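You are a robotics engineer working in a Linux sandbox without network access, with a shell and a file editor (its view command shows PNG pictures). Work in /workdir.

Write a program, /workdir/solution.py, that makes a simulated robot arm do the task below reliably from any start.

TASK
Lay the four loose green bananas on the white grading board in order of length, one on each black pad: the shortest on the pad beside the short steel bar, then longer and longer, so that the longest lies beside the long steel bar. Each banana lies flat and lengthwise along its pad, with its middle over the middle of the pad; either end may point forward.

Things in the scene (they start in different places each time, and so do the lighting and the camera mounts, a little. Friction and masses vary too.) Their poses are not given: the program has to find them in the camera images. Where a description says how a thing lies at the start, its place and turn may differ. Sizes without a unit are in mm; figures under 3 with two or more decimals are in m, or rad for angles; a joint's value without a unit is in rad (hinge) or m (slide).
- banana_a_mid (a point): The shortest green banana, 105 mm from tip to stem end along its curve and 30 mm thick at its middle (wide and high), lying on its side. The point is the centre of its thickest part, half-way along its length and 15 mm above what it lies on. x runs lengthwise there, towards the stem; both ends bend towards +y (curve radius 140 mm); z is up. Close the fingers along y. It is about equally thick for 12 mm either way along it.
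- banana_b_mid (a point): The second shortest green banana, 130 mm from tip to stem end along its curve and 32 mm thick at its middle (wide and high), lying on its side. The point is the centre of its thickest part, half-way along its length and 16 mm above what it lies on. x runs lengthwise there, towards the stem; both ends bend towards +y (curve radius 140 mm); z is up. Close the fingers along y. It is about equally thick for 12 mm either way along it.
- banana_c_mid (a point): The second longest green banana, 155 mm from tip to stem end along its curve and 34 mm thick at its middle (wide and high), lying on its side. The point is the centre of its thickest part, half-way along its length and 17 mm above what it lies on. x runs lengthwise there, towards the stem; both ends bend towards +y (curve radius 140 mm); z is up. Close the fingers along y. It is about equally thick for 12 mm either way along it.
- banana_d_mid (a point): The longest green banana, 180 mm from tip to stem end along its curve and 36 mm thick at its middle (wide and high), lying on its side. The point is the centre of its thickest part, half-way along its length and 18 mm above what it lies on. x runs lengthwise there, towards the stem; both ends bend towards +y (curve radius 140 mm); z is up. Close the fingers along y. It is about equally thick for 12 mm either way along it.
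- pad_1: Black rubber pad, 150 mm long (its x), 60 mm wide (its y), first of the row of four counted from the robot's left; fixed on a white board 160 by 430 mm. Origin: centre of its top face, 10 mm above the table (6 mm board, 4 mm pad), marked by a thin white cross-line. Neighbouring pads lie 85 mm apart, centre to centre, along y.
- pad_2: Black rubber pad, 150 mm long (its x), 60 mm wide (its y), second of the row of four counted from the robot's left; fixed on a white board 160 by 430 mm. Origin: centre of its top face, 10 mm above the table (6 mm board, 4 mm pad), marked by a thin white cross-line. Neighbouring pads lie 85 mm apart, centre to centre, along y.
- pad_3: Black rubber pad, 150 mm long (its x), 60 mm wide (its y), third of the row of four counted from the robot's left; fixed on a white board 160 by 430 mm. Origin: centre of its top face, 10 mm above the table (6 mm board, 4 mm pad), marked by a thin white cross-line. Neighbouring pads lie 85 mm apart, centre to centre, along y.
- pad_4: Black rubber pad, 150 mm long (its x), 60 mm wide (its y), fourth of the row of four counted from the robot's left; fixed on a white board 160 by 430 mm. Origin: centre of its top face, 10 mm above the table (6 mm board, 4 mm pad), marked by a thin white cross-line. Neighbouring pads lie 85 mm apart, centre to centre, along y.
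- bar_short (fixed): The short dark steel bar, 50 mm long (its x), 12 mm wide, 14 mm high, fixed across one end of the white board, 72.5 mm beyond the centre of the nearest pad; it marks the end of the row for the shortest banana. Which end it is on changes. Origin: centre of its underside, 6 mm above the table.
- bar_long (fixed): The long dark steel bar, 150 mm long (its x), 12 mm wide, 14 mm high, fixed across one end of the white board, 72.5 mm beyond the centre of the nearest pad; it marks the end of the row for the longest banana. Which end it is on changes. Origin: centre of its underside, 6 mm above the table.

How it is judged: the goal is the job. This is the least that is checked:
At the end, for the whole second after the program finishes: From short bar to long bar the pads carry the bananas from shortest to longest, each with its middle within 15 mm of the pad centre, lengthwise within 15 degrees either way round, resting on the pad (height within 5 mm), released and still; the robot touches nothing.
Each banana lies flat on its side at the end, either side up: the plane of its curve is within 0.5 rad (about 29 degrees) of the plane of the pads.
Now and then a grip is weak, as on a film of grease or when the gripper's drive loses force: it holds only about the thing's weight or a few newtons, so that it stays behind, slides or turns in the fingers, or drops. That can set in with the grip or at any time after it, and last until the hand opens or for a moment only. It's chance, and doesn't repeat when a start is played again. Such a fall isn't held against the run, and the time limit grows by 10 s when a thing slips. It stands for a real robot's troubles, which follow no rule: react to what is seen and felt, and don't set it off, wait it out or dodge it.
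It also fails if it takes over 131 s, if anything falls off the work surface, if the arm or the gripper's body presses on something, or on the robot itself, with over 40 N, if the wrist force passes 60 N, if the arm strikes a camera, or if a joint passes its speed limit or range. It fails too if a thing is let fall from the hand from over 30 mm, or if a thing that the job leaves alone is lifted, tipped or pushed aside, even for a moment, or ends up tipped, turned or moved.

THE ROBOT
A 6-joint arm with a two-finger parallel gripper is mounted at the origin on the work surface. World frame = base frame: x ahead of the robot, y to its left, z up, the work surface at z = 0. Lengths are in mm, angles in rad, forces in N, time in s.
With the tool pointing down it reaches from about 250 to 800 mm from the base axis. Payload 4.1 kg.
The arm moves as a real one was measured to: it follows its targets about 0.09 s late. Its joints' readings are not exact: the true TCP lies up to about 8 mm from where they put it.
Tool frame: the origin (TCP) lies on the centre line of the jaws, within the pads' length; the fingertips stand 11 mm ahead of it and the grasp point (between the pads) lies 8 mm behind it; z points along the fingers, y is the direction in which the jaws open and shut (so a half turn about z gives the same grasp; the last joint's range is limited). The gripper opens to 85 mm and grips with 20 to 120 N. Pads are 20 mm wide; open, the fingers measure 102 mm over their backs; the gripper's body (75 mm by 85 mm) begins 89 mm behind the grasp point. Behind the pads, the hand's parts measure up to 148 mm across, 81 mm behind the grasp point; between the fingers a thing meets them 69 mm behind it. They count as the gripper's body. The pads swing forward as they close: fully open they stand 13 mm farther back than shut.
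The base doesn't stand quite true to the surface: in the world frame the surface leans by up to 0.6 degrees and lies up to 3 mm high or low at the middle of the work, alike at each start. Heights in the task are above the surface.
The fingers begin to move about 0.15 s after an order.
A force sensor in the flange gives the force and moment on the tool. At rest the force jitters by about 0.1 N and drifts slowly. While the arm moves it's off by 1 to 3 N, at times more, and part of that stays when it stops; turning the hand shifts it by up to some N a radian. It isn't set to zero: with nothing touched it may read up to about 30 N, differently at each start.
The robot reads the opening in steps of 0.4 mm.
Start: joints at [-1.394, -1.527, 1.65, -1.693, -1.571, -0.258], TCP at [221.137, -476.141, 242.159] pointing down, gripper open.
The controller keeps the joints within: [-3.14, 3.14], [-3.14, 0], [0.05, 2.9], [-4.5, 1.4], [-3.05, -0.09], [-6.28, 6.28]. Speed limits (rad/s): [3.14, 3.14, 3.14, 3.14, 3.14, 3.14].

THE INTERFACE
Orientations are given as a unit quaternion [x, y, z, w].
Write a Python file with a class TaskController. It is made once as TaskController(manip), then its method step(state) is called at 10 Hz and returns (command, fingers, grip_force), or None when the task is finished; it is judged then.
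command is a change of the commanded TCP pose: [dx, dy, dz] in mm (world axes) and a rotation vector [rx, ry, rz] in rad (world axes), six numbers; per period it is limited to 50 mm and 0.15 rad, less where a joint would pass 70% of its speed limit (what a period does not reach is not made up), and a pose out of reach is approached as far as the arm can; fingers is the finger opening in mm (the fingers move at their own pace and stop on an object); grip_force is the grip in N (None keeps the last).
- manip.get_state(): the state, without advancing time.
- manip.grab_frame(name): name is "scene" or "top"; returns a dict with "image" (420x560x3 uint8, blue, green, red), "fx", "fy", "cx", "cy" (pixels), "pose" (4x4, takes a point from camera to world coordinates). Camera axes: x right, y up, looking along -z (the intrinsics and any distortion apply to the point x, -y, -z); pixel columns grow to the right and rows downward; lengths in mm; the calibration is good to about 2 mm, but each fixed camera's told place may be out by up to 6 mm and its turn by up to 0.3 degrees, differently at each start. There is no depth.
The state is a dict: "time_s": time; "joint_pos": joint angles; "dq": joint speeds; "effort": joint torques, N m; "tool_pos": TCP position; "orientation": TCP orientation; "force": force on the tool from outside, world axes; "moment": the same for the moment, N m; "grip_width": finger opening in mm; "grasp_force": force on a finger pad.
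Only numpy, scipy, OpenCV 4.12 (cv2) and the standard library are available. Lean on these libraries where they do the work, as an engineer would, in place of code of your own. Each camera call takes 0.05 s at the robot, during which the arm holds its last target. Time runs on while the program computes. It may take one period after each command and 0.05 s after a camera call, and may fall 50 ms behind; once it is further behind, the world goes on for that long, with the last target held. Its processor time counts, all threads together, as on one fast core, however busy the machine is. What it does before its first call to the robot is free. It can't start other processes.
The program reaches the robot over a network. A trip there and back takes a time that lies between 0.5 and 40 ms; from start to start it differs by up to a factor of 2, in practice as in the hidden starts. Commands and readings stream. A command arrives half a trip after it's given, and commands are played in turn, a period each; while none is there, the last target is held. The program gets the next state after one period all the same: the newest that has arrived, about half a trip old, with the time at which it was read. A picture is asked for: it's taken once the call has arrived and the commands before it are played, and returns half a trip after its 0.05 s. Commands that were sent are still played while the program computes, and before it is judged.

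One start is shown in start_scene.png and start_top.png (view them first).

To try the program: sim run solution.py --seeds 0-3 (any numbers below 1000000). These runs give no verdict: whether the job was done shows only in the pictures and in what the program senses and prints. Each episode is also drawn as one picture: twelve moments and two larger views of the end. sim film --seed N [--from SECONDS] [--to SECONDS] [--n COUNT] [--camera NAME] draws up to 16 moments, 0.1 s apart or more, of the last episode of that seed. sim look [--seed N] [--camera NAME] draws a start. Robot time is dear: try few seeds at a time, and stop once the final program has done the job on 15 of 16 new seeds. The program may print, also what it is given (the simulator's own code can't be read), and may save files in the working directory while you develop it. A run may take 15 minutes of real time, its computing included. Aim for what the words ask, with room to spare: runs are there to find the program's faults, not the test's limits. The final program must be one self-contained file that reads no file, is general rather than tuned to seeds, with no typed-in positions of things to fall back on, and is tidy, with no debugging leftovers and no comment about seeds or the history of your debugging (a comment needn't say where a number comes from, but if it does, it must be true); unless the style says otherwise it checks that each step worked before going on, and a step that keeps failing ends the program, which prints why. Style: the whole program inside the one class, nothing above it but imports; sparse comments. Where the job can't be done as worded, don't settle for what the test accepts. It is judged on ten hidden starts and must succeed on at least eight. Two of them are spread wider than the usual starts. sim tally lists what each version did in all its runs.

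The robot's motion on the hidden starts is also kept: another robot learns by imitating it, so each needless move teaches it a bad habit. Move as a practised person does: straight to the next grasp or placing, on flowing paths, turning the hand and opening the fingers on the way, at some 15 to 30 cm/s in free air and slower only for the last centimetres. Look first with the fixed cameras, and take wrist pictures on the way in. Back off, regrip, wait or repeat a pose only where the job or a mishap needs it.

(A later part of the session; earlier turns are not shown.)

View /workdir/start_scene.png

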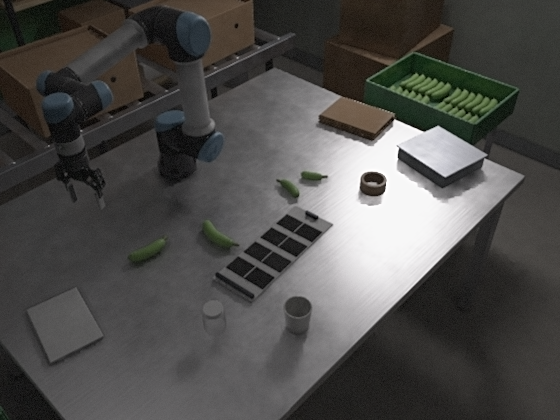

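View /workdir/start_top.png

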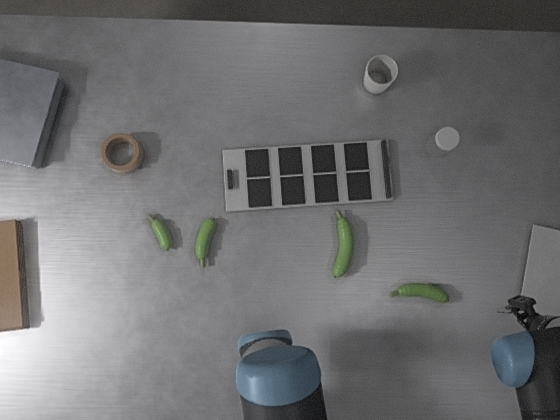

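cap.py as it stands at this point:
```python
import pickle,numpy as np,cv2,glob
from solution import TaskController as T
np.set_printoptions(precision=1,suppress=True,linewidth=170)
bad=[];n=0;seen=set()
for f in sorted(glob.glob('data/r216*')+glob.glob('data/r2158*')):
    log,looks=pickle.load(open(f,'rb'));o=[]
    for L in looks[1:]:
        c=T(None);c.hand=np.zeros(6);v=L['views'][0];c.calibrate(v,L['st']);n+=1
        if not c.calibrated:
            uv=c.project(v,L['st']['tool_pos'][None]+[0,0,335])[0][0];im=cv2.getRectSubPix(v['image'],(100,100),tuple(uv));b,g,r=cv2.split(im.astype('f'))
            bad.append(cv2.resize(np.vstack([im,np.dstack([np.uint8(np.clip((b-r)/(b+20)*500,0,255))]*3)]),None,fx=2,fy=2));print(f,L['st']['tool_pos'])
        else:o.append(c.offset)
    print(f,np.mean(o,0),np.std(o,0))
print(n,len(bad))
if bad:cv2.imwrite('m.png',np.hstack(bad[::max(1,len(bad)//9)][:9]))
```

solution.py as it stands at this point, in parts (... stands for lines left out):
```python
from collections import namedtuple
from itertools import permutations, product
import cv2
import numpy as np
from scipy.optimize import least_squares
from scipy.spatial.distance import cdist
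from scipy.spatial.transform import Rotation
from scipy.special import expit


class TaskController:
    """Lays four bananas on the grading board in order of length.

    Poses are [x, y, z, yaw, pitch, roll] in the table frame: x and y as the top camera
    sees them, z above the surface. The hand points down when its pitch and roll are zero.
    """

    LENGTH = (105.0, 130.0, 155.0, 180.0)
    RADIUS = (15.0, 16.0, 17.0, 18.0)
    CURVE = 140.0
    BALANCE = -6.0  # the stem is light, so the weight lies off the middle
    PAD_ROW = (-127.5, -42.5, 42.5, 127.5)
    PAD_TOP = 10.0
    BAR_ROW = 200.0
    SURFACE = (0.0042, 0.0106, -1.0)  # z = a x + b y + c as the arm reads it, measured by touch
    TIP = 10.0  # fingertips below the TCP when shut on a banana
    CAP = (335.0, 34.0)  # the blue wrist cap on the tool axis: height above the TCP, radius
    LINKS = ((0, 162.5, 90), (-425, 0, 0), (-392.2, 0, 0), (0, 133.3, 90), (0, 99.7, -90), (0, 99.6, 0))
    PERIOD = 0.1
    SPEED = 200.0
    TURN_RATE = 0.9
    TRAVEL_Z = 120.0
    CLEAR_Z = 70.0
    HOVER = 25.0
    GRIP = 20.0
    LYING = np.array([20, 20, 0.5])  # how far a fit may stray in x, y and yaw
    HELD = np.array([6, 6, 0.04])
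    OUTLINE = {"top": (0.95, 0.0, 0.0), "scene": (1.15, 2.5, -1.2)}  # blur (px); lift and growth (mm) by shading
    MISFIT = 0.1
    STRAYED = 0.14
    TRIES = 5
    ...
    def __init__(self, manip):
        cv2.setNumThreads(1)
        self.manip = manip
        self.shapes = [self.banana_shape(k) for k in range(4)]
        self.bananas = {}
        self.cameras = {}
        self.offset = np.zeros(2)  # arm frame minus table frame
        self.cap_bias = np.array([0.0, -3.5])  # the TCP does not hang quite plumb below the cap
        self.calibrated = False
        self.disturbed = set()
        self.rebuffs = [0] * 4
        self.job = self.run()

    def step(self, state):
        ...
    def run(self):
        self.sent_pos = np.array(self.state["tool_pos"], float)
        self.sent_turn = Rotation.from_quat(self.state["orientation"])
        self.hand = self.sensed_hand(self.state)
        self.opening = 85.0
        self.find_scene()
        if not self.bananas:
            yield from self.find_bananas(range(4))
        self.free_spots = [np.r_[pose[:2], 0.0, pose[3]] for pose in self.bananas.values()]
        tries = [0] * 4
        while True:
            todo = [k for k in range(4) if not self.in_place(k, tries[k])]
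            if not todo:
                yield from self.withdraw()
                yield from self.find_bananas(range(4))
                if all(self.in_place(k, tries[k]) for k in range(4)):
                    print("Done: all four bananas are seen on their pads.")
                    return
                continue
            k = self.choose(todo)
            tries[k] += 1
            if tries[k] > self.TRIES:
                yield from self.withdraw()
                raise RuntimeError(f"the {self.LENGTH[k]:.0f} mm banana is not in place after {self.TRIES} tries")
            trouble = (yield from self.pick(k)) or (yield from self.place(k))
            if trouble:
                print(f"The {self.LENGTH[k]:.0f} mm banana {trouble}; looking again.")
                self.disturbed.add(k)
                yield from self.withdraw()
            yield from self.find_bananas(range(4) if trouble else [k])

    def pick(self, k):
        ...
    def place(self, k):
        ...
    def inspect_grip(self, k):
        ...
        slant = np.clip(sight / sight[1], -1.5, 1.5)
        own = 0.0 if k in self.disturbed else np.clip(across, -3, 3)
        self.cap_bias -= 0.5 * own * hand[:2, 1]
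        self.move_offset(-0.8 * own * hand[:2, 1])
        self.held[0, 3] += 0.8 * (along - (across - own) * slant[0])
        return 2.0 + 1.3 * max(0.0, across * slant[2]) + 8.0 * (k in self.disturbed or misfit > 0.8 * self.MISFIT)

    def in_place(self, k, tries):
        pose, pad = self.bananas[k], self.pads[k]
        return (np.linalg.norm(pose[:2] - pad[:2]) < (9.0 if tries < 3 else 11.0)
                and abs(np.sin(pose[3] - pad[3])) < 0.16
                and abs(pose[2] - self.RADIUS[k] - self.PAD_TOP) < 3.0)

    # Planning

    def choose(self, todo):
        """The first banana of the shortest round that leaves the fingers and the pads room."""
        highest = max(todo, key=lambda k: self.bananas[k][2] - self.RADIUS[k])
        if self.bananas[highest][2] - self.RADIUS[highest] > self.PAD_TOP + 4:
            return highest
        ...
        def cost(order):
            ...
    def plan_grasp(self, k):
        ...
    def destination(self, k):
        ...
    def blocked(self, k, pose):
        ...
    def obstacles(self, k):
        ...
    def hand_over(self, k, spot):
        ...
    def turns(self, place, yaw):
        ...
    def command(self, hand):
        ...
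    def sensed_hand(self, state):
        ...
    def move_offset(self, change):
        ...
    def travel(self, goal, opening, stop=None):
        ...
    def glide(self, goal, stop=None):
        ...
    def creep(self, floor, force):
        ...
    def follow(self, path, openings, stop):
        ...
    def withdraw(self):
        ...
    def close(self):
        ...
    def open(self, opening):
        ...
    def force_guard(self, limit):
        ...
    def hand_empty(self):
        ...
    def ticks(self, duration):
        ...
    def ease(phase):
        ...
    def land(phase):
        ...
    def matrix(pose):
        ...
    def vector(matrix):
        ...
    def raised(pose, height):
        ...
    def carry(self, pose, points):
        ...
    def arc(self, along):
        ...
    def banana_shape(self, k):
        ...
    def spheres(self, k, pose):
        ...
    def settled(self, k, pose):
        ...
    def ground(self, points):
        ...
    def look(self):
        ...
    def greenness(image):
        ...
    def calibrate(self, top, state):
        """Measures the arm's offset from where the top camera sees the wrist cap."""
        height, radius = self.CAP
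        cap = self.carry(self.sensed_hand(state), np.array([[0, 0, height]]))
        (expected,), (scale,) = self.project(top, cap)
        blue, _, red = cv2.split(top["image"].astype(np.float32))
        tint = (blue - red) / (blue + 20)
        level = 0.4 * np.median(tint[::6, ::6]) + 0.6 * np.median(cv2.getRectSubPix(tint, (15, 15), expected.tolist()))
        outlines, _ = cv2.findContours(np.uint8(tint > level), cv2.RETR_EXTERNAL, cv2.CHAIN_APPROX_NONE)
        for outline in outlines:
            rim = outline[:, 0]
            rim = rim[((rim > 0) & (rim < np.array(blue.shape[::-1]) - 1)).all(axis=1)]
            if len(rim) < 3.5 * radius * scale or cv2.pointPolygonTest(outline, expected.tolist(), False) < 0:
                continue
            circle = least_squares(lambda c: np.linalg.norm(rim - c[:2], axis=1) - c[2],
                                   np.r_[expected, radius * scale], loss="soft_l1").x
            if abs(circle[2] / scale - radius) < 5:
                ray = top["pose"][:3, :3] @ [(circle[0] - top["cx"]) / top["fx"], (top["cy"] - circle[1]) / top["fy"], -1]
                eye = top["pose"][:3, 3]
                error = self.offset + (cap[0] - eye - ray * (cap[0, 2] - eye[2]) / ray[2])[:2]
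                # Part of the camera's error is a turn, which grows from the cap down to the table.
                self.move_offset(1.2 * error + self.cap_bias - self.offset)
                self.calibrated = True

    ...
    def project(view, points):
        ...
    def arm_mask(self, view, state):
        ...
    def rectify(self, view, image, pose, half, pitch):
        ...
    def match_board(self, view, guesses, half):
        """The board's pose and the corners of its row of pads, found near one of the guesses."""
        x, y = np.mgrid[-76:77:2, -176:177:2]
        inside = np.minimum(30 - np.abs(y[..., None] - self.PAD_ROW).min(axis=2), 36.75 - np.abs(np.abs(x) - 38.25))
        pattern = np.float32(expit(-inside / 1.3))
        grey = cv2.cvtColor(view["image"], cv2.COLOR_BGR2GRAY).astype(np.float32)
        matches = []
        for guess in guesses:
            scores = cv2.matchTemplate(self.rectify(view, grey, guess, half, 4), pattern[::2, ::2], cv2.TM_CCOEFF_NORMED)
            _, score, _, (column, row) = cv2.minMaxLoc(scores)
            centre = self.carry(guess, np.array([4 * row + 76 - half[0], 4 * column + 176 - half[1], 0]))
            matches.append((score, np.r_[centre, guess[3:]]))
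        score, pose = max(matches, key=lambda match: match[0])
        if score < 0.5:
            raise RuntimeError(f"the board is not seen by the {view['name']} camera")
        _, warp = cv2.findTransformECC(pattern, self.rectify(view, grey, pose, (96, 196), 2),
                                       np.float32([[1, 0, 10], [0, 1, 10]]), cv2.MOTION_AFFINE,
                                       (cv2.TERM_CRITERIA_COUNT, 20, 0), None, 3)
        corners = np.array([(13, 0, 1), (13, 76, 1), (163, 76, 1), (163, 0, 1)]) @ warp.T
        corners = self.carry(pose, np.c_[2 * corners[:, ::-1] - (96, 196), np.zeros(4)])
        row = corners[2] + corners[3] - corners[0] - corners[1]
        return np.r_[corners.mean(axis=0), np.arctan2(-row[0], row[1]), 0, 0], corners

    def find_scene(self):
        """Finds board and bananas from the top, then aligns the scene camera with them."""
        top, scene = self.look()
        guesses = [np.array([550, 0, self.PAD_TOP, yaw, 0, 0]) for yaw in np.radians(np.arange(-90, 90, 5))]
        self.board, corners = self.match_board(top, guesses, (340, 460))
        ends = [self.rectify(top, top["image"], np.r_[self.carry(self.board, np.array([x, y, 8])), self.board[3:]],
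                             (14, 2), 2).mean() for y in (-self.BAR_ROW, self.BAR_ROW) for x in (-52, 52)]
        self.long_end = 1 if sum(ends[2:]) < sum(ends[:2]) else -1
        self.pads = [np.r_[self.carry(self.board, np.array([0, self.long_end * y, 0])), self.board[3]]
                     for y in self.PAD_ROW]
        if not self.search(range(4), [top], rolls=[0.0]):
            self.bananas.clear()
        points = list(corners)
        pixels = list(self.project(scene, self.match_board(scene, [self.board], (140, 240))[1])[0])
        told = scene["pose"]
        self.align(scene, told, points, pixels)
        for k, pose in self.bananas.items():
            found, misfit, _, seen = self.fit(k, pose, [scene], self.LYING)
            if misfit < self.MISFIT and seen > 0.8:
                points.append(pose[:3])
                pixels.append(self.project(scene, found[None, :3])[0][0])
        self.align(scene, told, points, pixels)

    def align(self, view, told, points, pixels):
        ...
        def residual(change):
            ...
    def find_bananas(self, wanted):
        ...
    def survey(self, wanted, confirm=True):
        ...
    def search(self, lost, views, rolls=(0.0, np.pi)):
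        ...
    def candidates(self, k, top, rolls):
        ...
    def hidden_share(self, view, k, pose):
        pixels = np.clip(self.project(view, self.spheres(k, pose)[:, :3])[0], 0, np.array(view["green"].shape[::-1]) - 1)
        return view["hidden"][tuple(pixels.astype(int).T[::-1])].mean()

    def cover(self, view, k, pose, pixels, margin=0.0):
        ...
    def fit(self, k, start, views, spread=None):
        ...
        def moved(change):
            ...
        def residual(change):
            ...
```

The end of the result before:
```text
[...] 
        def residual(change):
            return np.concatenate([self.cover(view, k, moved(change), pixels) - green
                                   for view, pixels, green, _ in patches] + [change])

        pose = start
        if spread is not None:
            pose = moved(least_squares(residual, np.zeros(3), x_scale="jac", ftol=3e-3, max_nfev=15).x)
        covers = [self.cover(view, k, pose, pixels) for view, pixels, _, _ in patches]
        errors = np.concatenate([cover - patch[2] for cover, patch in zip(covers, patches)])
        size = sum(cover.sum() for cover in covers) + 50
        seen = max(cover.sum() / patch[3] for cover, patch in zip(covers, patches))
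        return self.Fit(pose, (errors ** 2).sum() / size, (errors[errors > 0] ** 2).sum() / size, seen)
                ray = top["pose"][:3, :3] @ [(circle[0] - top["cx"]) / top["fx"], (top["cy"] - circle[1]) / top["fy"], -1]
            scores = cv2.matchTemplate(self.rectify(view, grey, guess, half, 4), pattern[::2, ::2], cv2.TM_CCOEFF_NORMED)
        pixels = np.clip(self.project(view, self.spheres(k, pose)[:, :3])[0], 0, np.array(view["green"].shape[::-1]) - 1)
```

```bash
cd /workdir; cat > cap2.py <<'E'
import pickle,numpy as np,cv2,glob
from solution import TaskController as T
from scipy.optimize import least_squares
np.set_printoptions(precision=2,suppress=True,linewidth=170)
c=T(None)
def circ(v,st,mode,th):
    uv,s=c.project(v,st['tool_pos'][None]+[0,0,340]);uv=uv[0]
    b,g,r=cv2.split(v['image'].astype('f'));t=(b-r)/(b+20);bg=np.median(t[::6,::6]);t=t-bg
    if mode:t=t*(b+20)
    m=np.uint8(t>th*np.median(cv2.getRectSubPix(t,(15,15),uv.tolist())))
    o=max(cv2.findContours(m,0,1)[0],key=lambda o:cv2.pointPolygonTest(o,uv.tolist(),True))[:,0]
    x=least_squares(lambda x:np.linalg.norm(o-x[:2],axis=1)-x[2],np.r_[uv,20],loss='soft_l1').x
    return v['pose'][:3,:3]@[(x[0]-v['cx'])/v['fx'],(v['cy']-x[1])/v['fy'],-1],v['pose'][:3,3],x[2]/s[0]
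D=[]
for f in sorted(glob.glob('data/r216*')):
    log,looks=pickle.load(open(f,'rb'))
    for L in looks:
        if L['fits'] and L['fits'][0][3] is not None and L['fits'][0][3][0]==6:
            k,_,_,_,r=L['fits'][0];b1=L['bananas'][k]
            if abs(b1[2]-c.RADIUS[k])>.1:continue
            g=[l[0] for a,l in zip(log,log[1:]) if l[0]['time_s']<L['st']['time_s'] and l[0]['grip_width']<45<=a[0]['grip_width']][-1]
            D.append((k,b1,g,L,r[0]))
print(len(D))
for mode,th in((0,.6),(0,.75),(1,.4),(1,.5),(1,.6)):
    C=[circ(d[3]['views'][0],d[3]['st'],mode,th) for d in D]
    def res(x):
        o=[]
        for (k,b1,g,L,b2),(ray,eye,_) in zip(D,C):
            c.offset=np.zeros(2);h2=c.sensed_hand(L['st']);h1=c.sensed_hand(g)
            e=x[1]*(h2[:2]-(eye+ray*(h2[2]+x[0]-eye[2])/ray[2])[:2])+x[2:4]
            u1,u2=[np.array([np.cos(h[3]),np.sin(h[3])]) for h in(h1,h2)]
            o.append(b2[:2]-(h2[:2]-e+u2*((b1[:2]-h1[:2]+e)@u1)))
        return np.ravel(o)
    r=least_squares(res,[335,1.2,0,-3],loss='soft_l1',f_scale=2);R=np.array([x[2] for x in C])
    print(mode,th,r.x,r.cost,r.fun.reshape(-1,2).std(0),'radius',R.min(),R.mean(),R.max())
E
python3 cap2.py
```

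```text
38
0 0.6 [338.01   0.93  -0.72  -3.47] 129.51028734254993 [2.94 1.33] radius 33.893680523823306 36.66312835560046 37.61906545271328
0 0.75 [341.84   0.86  -0.62  -4.07] 133.29428259568573 [2.99 1.33] radius 31.67415861729186 34.91416226759239 36.331182629815714
1 0.4 [341.72   0.94  -0.26  -2.3 ] 124.6583206825803 [2.9  1.28] radius 34.32068900121818 36.6742749855408 37.422509118150074
1 0.5 [343.01   0.91  -0.19  -2.2 ] 125.26276898412706 [2.9  1.32] radius 32.570518555436706 35.50180129183597 36.34499116575495
1 0.6 [344.79   0.9   -0.36  -1.92] 124.90515330911593 [2.91 1.31] radius 31.313905034044417 34.236771646153244 35.35596980417037
```

```bash
cd /workdir; python3 - <<'E'
s=open('solution.py').read()
def rep(a,b):
    global s
    assert s.count(a)==1,a
    s=s.replace(a,b)
def between(a,b,new):
    global s
    i=s.index(a);j=s.index(b,i);s=s[:i]+new+s[j:]
rep("CAP = (335.0, 34.0)","CAP = (343.0, 35.0)");rep("[0.0, -3.5]","[0.0, -2.3]")
between("        tint = (blue - red)","        for outline in",'''        tint = blue - red - (blue + 20) * np.median(((blue - red) / (blue + 20))[::6, ::6])
        level = 0.5 * np.median(cv2.getRectSubPix(tint, (15, 15), expected.tolist()))
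        outlines, _ = cv2.findContours(np.uint8(tint > level), cv2.RETR_EXTERNAL, cv2.CHAIN_APPROX_NONE)
''')
between("            circle = least_squares","                self.calibrated = True",'''            u, v, size = least_squares(lambda c: np.linalg.norm(rim - c[:2], axis=1) - c[2],
                                       np.r_[expected, radius * scale], loss="soft_l1").x
            if abs(size / scale - radius) < 5:
                ray = top["pose"][:3, :3] @ [(u - top["cx"]) / top["fx"], (top["cy"] - v) / top["fy"], -1]
                eye = top["pose"][:3, 3]
                seen = eye + ray * (cap[0, 2] - eye[2]) / ray[2]
                self.move_offset((cap[0] - seen)[:2] + self.cap_bias)
''')
rep('''            scores = cv2.matchTemplate(self.rectify(view, grey, guess, half, 4), pattern[::2, ::2], cv2.TM_CCOEFF_NORMED)
''','''            plan = self.rectify(view, grey, guess, half, 4)
            scores = cv2.matchTemplate(plan, pattern[::2, ::2], cv2.TM_CCOEFF_NORMED)
''')
rep('''        pixels = np.clip(self.project(view, self.spheres(k, pose)[:, :3])[0], 0, np.array(view["green"].shape[::-1]) - 1)
        return view["hidden"][tuple(pixels.astype(int).T[::-1])].mean()
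''','''        columns, rows = self.project(view, self.spheres(k, pose)[:, :3])[0].astype(int).T
        return view["hidden"].ravel()[np.ravel_multi_index((rows, columns), view["hidden"].shape, "clip")].mean()
''')
rep("The hand points down when its pitch and roll are zero.","The hand always points down. Bananas are numbered\n    from the shortest.")
open('solution.py','w').write(s)
E
python3 cap.py | tail -12; cat > brd.py <<'E'
import pickle,numpy as np,cv2,glob
import solution
np.set_printoptions(precision=2,suppress=True,linewidth=170)
src=open('solution.py').read().replace("        if score < 0.5:","        print('%.2f'%score,end=' ')\n        if score < 0.5:").replace("        self.long_end =","        print(np.array(ends),end=' ')\n        self.long_end =")
g={};exec(src,g);T=g['TaskController']
class M:
    def grab_frame(s,n):return dict(s.L['views'][n=='scene'])
    def get_state(s):return s.L['st']
seen=set()
for f in sorted(glob.glob('data/r*')):
    log,looks=pickle.load(open(f,'rb'));m=M();m.L=looks[0];key=round(m.L['views'][0]['pose'][0,3],2)
    if key in seen:continue
    seen.add(key);c=T(m);c.step(log[0][0]);print(c.long_end,len(c.bananas),c.board[[0,1,3]])
E
python3 brd.py
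```

```text
data/r216078_26456.pkl [ 4.9 -6.6] [0.3 1.2]
data/r216161_30789.pkl [ 6.8 -7.5] [2.9 2.6]
data/r216161_30791.pkl [ 1.3 -9. ] [2.2 4.3]
data/r216161_30792.pkl [  2.9 -12.5] [1.9 3.2]
data/r216161_30794.pkl [-3.3 -7.7] [1.7 2.5]
data/r216294_3667.pkl [  2.7 -13.3] [2.3 1.3]
data/r216295_3665.pkl [ 7.6 -8.1] [2.7 1.1]
data/r216295_3666.pkl [ 1.7 -8.3] [1.8 3.2]
data/r216295_3669.pkl [-2.6 -7.9] [0.4 1.5]
data/r216430_12536.pkl [  1.7 -10.2] [1.9 2.9]
data/r216495_14255.pkl [ 1.3 -8.9] [0.6 0.4]
220 2
0.87 [123.85 136.06  50.59  59.31] 0.96 1 4 [582.62 -53.46   0.13]
0.94 [133.68 132.87  30.85  30.67] 0.98 1 4 [658.17 -10.65   0.02]
0.89 [138.82 143.73  34.16  31.09] 0.96 1 4 [625.26  -0.08  -0.13]
0.87 [126.99 127.51  34.01  31.36] 0.95 1 4 [671.18 -72.44  -0.13]
0.94 [ 24.73  19.55 126.23 130.81] 0.96 -1 4 [678.11 -24.09  -0.07]
0.91 [ 48.33  47.53 145.52 143.68] 0.89 -1 4 [652.    67.01  -0.04]
0.98 [131.1  131.53  33.72  30.09] 0.95 1 4 [622.24 -50.61  -0.08]
0.96 [ 27.41  33.01 136.96 134.32] 0.92 -1 4 [626.85 -32.56   0.08]
0.96 [ 29.59  29.81 143.6  143.26] 0.96 -1 4 [686.52  45.54   0.08]
0.92 [127.79 130.17  42.53  39.63] 0.93 1 4 [ 668.23 -108.86   -0.11]
0.91 [ 36.8   36.73 145.93 150.59] 0.98 -1 4 [643.95 -24.81  -0.14]
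0.96 [122.25 127.61  47.99  57.23] 0.95 1 4 [658.82  34.52  -0.1 ]
0.94 [ 29.2   33.61 138.53 143.51] 0.95 -1 4 [586.51 -56.14   0.11]
0.95 [110.73 113.04  68.01  69.07] 0.98 1 4 [617.38  84.95  -0.07]
0.89 [ 31.76  33.38 129.93 139.13] 0.95 -1 4 [612.33  95.15  -0.14]
```

```bash
cd /workdir; python3 - <<'E'
s=open('solution.py').read()
a='''                    print("Done: all four bananas are seen on their pads.")
'''
assert a in s
s=s.replace(a,'''                    distance, angle = np.max([self.pad_error(k) for k in range(4)], axis=0)
                    print(f"Done: all four lie on their pads, within {distance:.1f} mm and {angle:.1f} degrees.")
''')
i=s.index("    def in_place");j=s.index("    # Planning")
s=s[:i]+'''    def pad_error(self, k):
        error = self.bananas[k][:4] - self.pads[k]
        return np.linalg.norm(error[:2]), np.degrees(np.arcsin(abs(np.sin(error[3]))))

    def in_place(self, k, tries):
        distance, angle = self.pad_error(k)
        resting = abs(self.bananas[k][2] - self.RADIUS[k] - self.PAD_TOP) < 3
        return resting and distance < (9 if tries < 3 else 11) and angle < 9

'''+s[j:]
open('solution.py','w').write(s)
E
sim run solution.py --seeds 100-107
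```

```text
seed 100: ran (32.12 s, 0.33 s of it while the program computed)
  peaks (forces smoothed over 0.04 s; joint_speed as a share of its limit): {'wrist_N': 20.56, 'joint_speed': 0.4}
  printed:
    Done: all four lie on their pads, within 4.0 mm and 2.8 degrees.
seed 101: ran (32.49 s, 0.38 s of it while the program computed)
  peaks (forces smoothed over 0.04 s; joint_speed as a share of its limit): {'wrist_N': 13.0, 'joint_speed': 0.39}
  printed:
    Done: all four lie on their pads, within 1.4 mm and 1.0 degrees.
seed 102: ran (30.22 s, 0.32 s of it while the program computed)
  peaks (forces smoothed over 0.04 s; joint_speed as a share of its limit): {'wrist_N': 12.09, 'joint_speed': 0.47}
  printed:
    Done: all four lie on their pads, within 2.5 mm and 2.0 degrees.
seed 103: ran (29.49 s, 0.28 s of it while the program computed)
  peaks (forces smoothed over 0.04 s; joint_speed as a share of its limit): {'wrist_N': 9.81, 'joint_speed': 0.34}
  printed:
    Done: all four lie on their pads, within 1.6 mm and 0.8 degrees.
seed 104: ran (33.04 s, 0.84 s of it while the program computed)
  peaks (forces smoothed over 0.04 s; joint_speed as a share of its limit): {'wrist_N': 11.18, 'joint_speed': 0.5}
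  printed:
    Done: all four lie on their pads, within 3.8 mm and 1.4 degrees.
seed 105: ran (35.69 s, 0.78 s of it while the program computed)
  peaks (forces smoothed over 0.04 s; joint_speed as a share of its limit): {'wrist_N': 23.3, 'joint_speed': 0.35}
  printed:
    The 155 mm banana slipped out; looking again.
    Done: all four lie on their pads, within 3.1 mm and 1.4 degrees.
seed 106: ran (35.28 s, 0.76 s of it while the program computed)
  peaks (forces smoothed over 0.04 s; joint_speed as a share of its limit): {'wrist_N': 16.74, 'joint_speed': 0.5}
  printed:
    Done: all four lie on their pads, within 3.6 mm and 1.7 degrees.
seed 107: ran (31.18 s, 0.38 s of it while the program computed)
  peaks (forces smoothed over 0.04 s; joint_speed as a share of its limit): {'wrist_N': 28.11, 'joint_speed': 0.51}
  printed:
    Done: all four lie on their pads, within 4.0 mm and 2.1 degrees.
seed 100 drawn, picture: /workdir/pics/film_39_100.png
seed 101 drawn, picture: /workdir/pics/film_39_101.png
seed 102 drawn, picture: /workdir/pics/film_39_102.png
seed 103 drawn, picture: /workdir/pics/film_39_103.png
seed 104 drawn, picture: /workdir/pics/film_39_104.png
seed 105 drawn, picture: /workdir/pics/film_39_105.png
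seed 106 drawn, picture: /workdir/pics/film_39_106.png
seed 107 drawn, picture: /workdir/pics/film_39_107.png
8 run
```

```bash
cd /workdir; cat > ends.py <<'E'
import cv2,glob,sys,numpy as np
t=[]
for s in range(int(sys.argv[1]),int(sys.argv[2])+1):
    im=cv2.imread(sorted(glob.glob(f'pics/film_*_{s}.png'))[-1]);c=cv2.resize(im[830:1030,750:1050],None,fx=1.6,fy=1.6,interpolation=cv2.INTER_CUBIC);cv2.putText(c,str(s),(5,25),0,.8,(0,255,255),2);t.append(c)
cv2.imwrite('m.png',np.vstack([np.hstack(t[i:i+4]) for i in range(0,len(t),4)]))
E
python3 ends.py 100 107
```

View /workdir/m.png

View /workdir/pics/film_39_106.png

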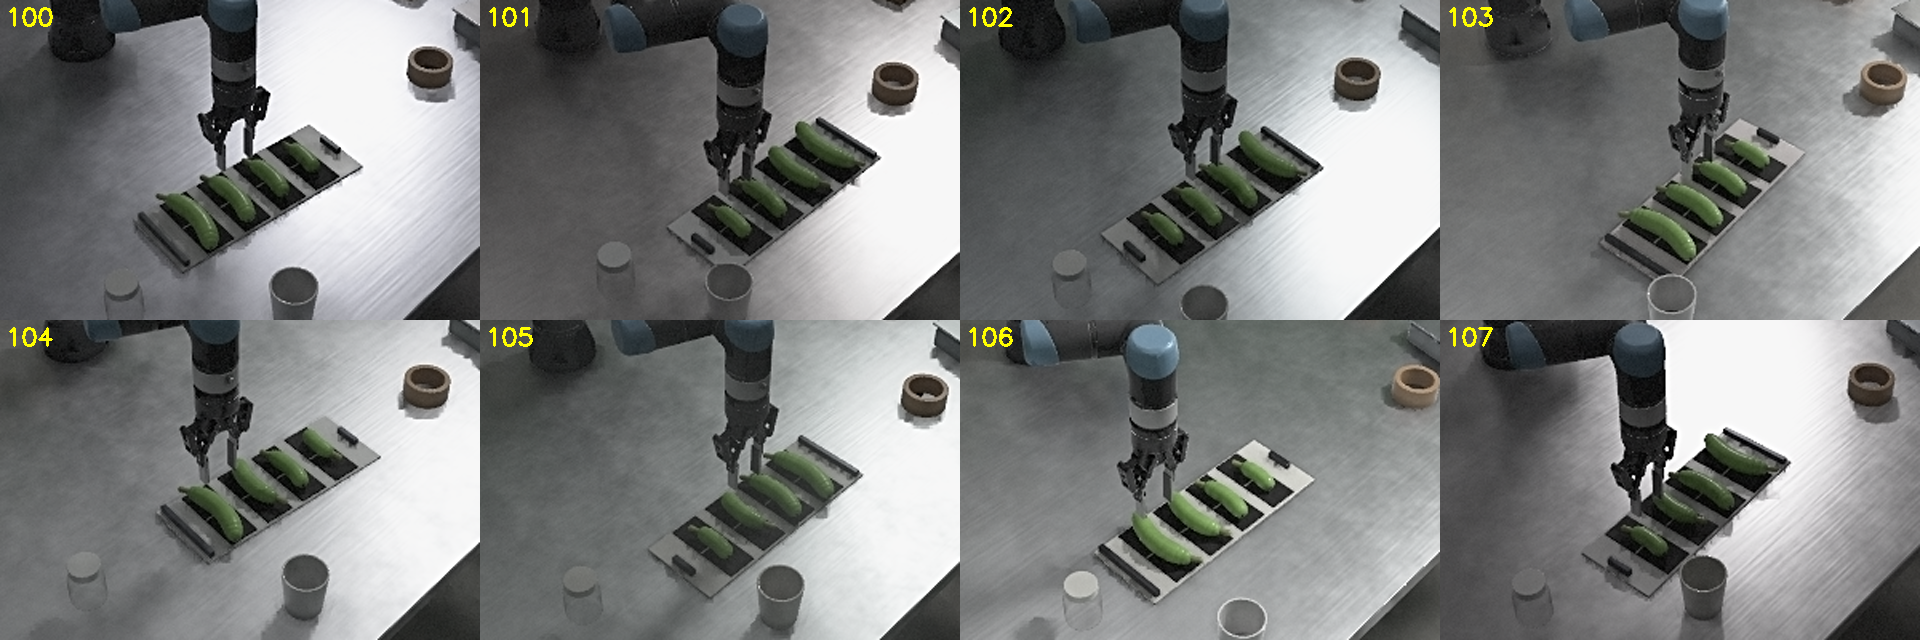

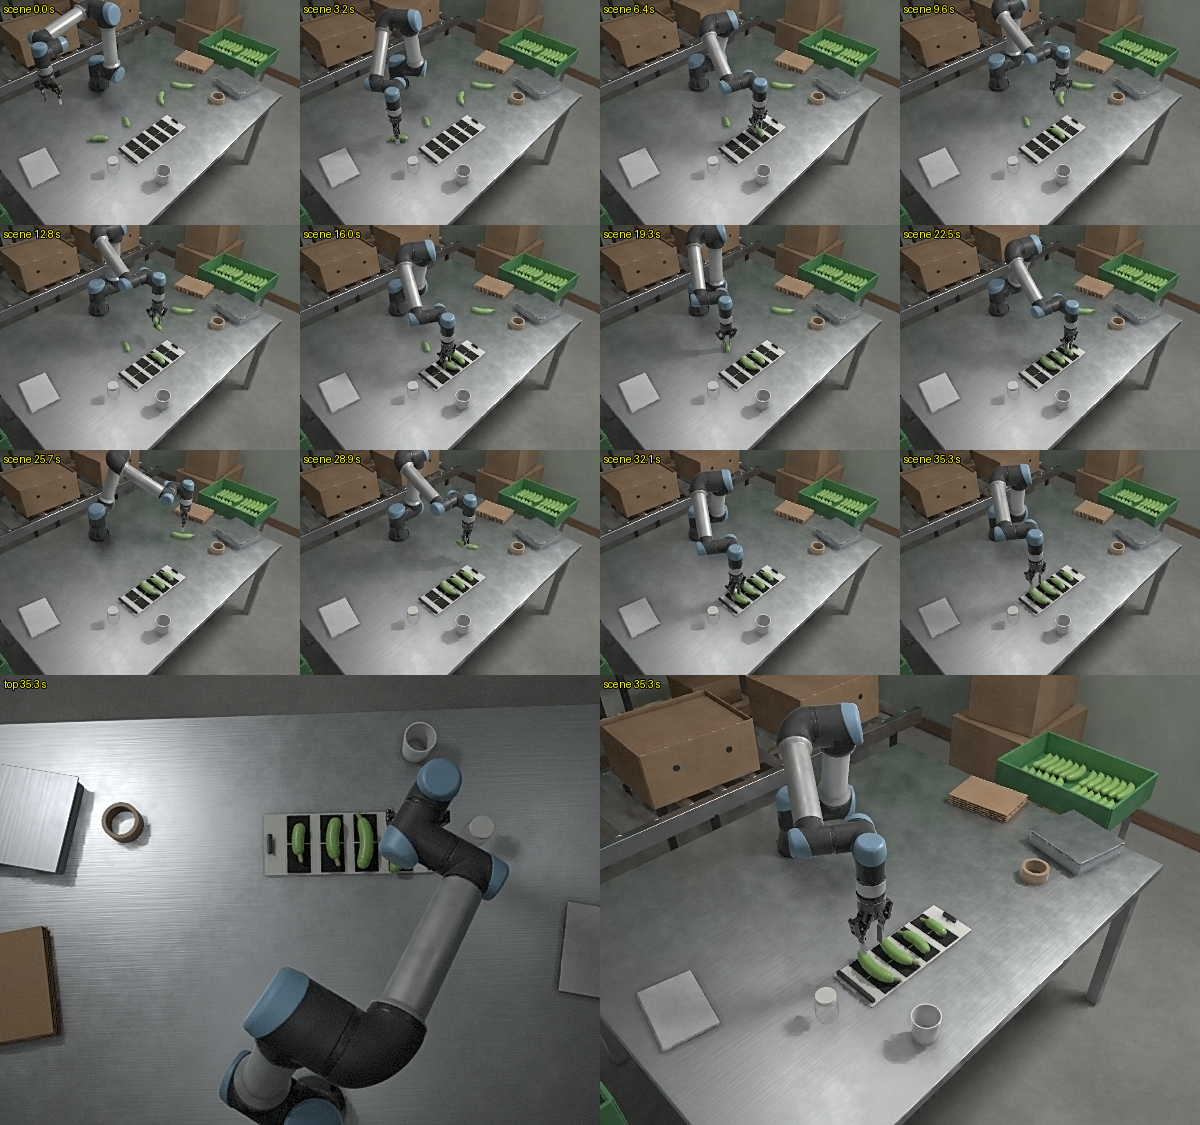

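```bash
cd /workdir; sim run solution.py --seeds 108-115 | grep -v drawn; python3 ends.py 108 115
```

View /workdir/m.png

```text
seed 108: ran (35.08 s, 0.57 s of it while the program computed)
  peaks (forces smoothed over 0.04 s; joint_speed as a share of its limit): {'wrist_N': 23.26, 'joint_speed': 0.3}
  printed:
    The 130 mm banana slipped out; looking again.
    Done: all four lie on their pads, within 2.9 mm and 1.1 degrees.
seed 109: ran (35.92 s, 0.79 s of it while the program computed)
  peaks (forces smoothed over 0.04 s; joint_speed as a share of its limit): {'wrist_N': 23.7, 'joint_speed': 0.42}
  printed:
    Done: all four lie on their pads, within 3.9 mm and 2.6 degrees.
seed 110: ran (32.46 s, 0.43 s of it while the program computed)
  peaks (forces smoothed over 0.04 s; joint_speed as a share of its limit): {'wrist_N': 17.02, 'joint_speed': 0.5}
  printed:
    Done: all four lie on their pads, within 4.1 mm and 1.1 degrees.
seed 111: ran (33.41 s, 0.47 s of it while the program computed)
  peaks (forces smoothed over 0.04 s; joint_speed as a share of its limit): {'wrist_N': 10.43, 'joint_speed': 0.38}
  printed:
    Done: all four lie on their pads, within 3.2 mm and 1.2 degrees.
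seed 112: ran (38.18 s, 1.13 s of it while the program computed)
  peaks (forces smoothed over 0.04 s; joint_speed as a share of its limit): {'wrist_N': 23.33, 'joint_speed': 0.51}
  printed:
    The 130 mm banana slipped out; looking again.
    Done: all four lie on their pads, within 3.3 mm and 1.4 degrees.
seed 113: ran (30.69 s, 0.68 s of it while the program computed)
  peaks (forces smoothed over 0.04 s; joint_speed as a share of its limit): {'wrist_N': 11.73, 'joint_speed': 0.41}
  printed:
    Done: all four lie on their pads, within 2.0 mm and 1.1 degrees.
seed 114: ran (34.48 s, 0.68 s of it while the program computed)
  peaks (forces smoothed over 0.04 s; joint_speed as a share of its limit): {'wrist_N': 14.44, 'joint_speed': 0.42}
  printed:
    Done: all four lie on their pads, within 3.4 mm and 1.5 degrees.
seed 115: ran (32.39 s, 0.78 s of it while the program computed)
  peaks (forces smoothed over 0.04 s; joint_speed as a share of its limit): {'wrist_N': 15.17, 'joint_speed': 0.49}
  printed:
    Done: all four lie on their pads, within 2.3 mm and 2.5 degrees.
8 run
```

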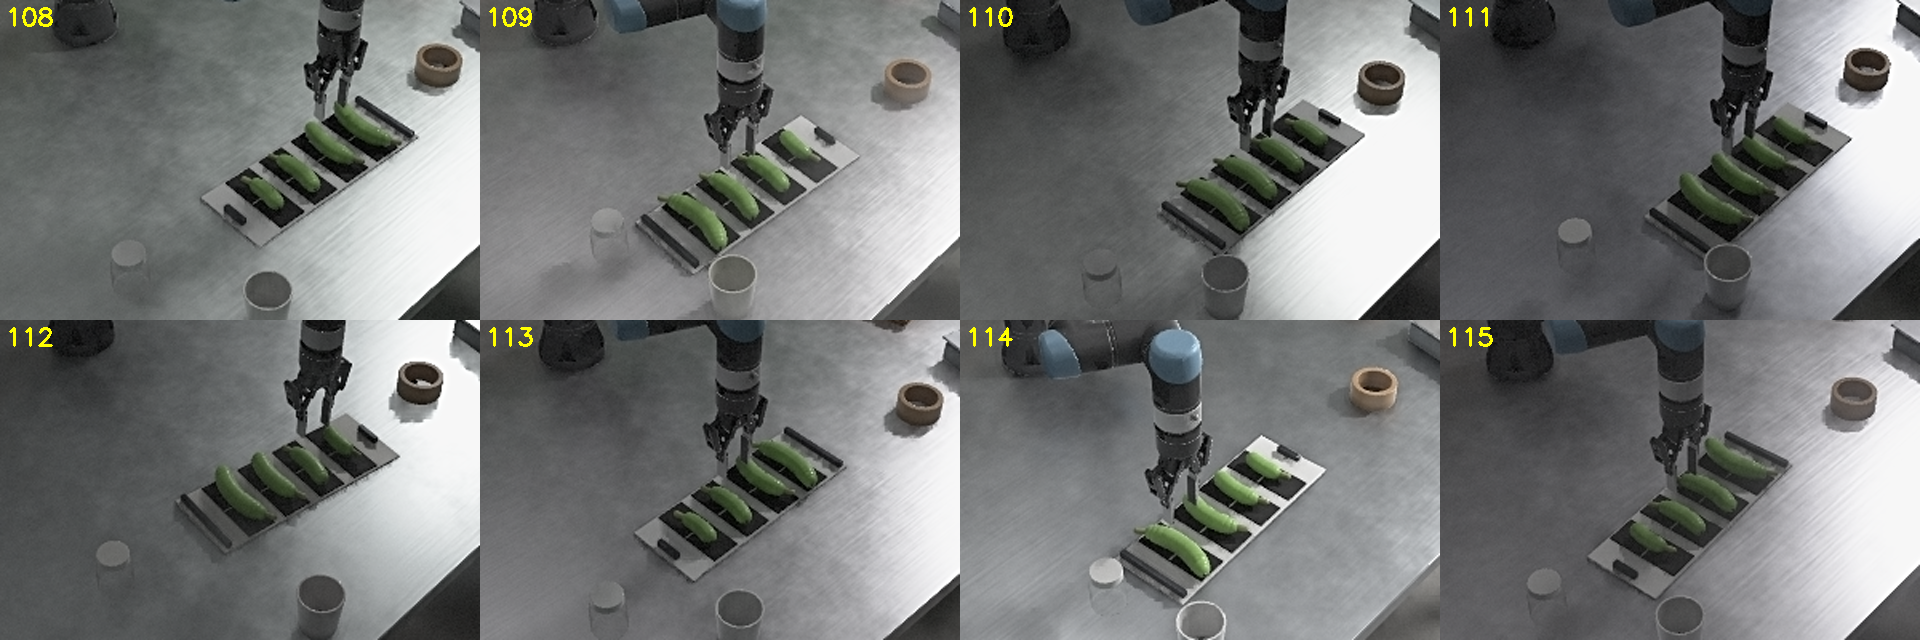

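```bash
cd /workdir; sim tally; wc -l solution.py; awk 'length>120' solution.py; grep -nE "print|open\(|seed|pickle" solution.py; python3 -m pyflakes solution.py 2>&1 | head -3
```

```text
versions 1-1: 2 runs
version 2, probe2.py: 3 runs, on seeds 1-3; peak wrist force 61 N, highest fall 0 mm, largest shift of a thing to be left alone 0 mm
version 3, probe2.py: 2 runs, on seeds 1-2; peak wrist force 68 N, highest fall 0 mm, largest shift of a thing to be left alone 0 mm
version 4, dev.py: 1 runs, on seeds 1; peak wrist force 61 N, highest fall 0 mm, largest shift of a thing to be left alone 0 mm
version 5, dev.py: 1 runs, on seeds 1; peak wrist force 14 N, highest fall 3 mm, largest shift of a thing to be left alone 0 mm
version 6, dev.py: 3 runs, on seeds 1-3; peak wrist force 27 N, highest fall 0 mm, largest shift of a thing to be left alone 0 mm
version 7, dev.py: 4 runs, on seeds 4-7; peak wrist force 20 N, highest fall 0 mm, largest shift of a thing to be left alone 0 mm
version 8, dev.py: 5 runs, on seeds 6-10; peak wrist force 25 N, highest fall 27 mm, largest shift of a thing to be left alone 0 mm
version 9, dev.py: 4 runs, on seeds 11-14; peak wrist force 20 N, highest fall 22 mm, largest shift of a thing to be left alone 0 mm
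version 10, dev.py: 4 runs, on seeds 11-14; peak wrist force 27 N, highest fall 30 mm, largest shift of a thing to be left alone 0 mm
version 11, dev.py: 1 runs, on seeds 12; peak wrist force 20 N, highest fall 6 mm, largest shift of a thing to be left alone 0 mm
version 12, dev.py: 1 runs, on seeds 15; peak wrist force 17 N, highest fall 0 mm, largest shift of a thing to be left alone 0 mm
version 13, solution.py as it stands: 16 runs, on seeds 100-115; peak wrist force 28 N, highest fall 23 mm, largest shift of a thing to be left alone 0 mm
678 solution.py
66:            print(f"Stopped: {reason}")
88:                    print(f"Done: all four lie on their pads, within {distance:.1f} mm and {angle:.1f} degrees.")
98:                print(f"The {self.LENGTH[k]:.0f} mm banana {trouble}; looking again.")
121:            yield from self.open(opening)
138:        yield from self.open(2 * self.RADIUS[k] + 18)
200:                footprint = np.array(list(product((-1, 0, 1), np.linspace(-1, 1, 13)))) * size
202:                tips = max(centre[2] - radius + 6, self.ground(centre[:2] + footprint @ axes.T).max() + 3,
325:    def open(self, opening):
```

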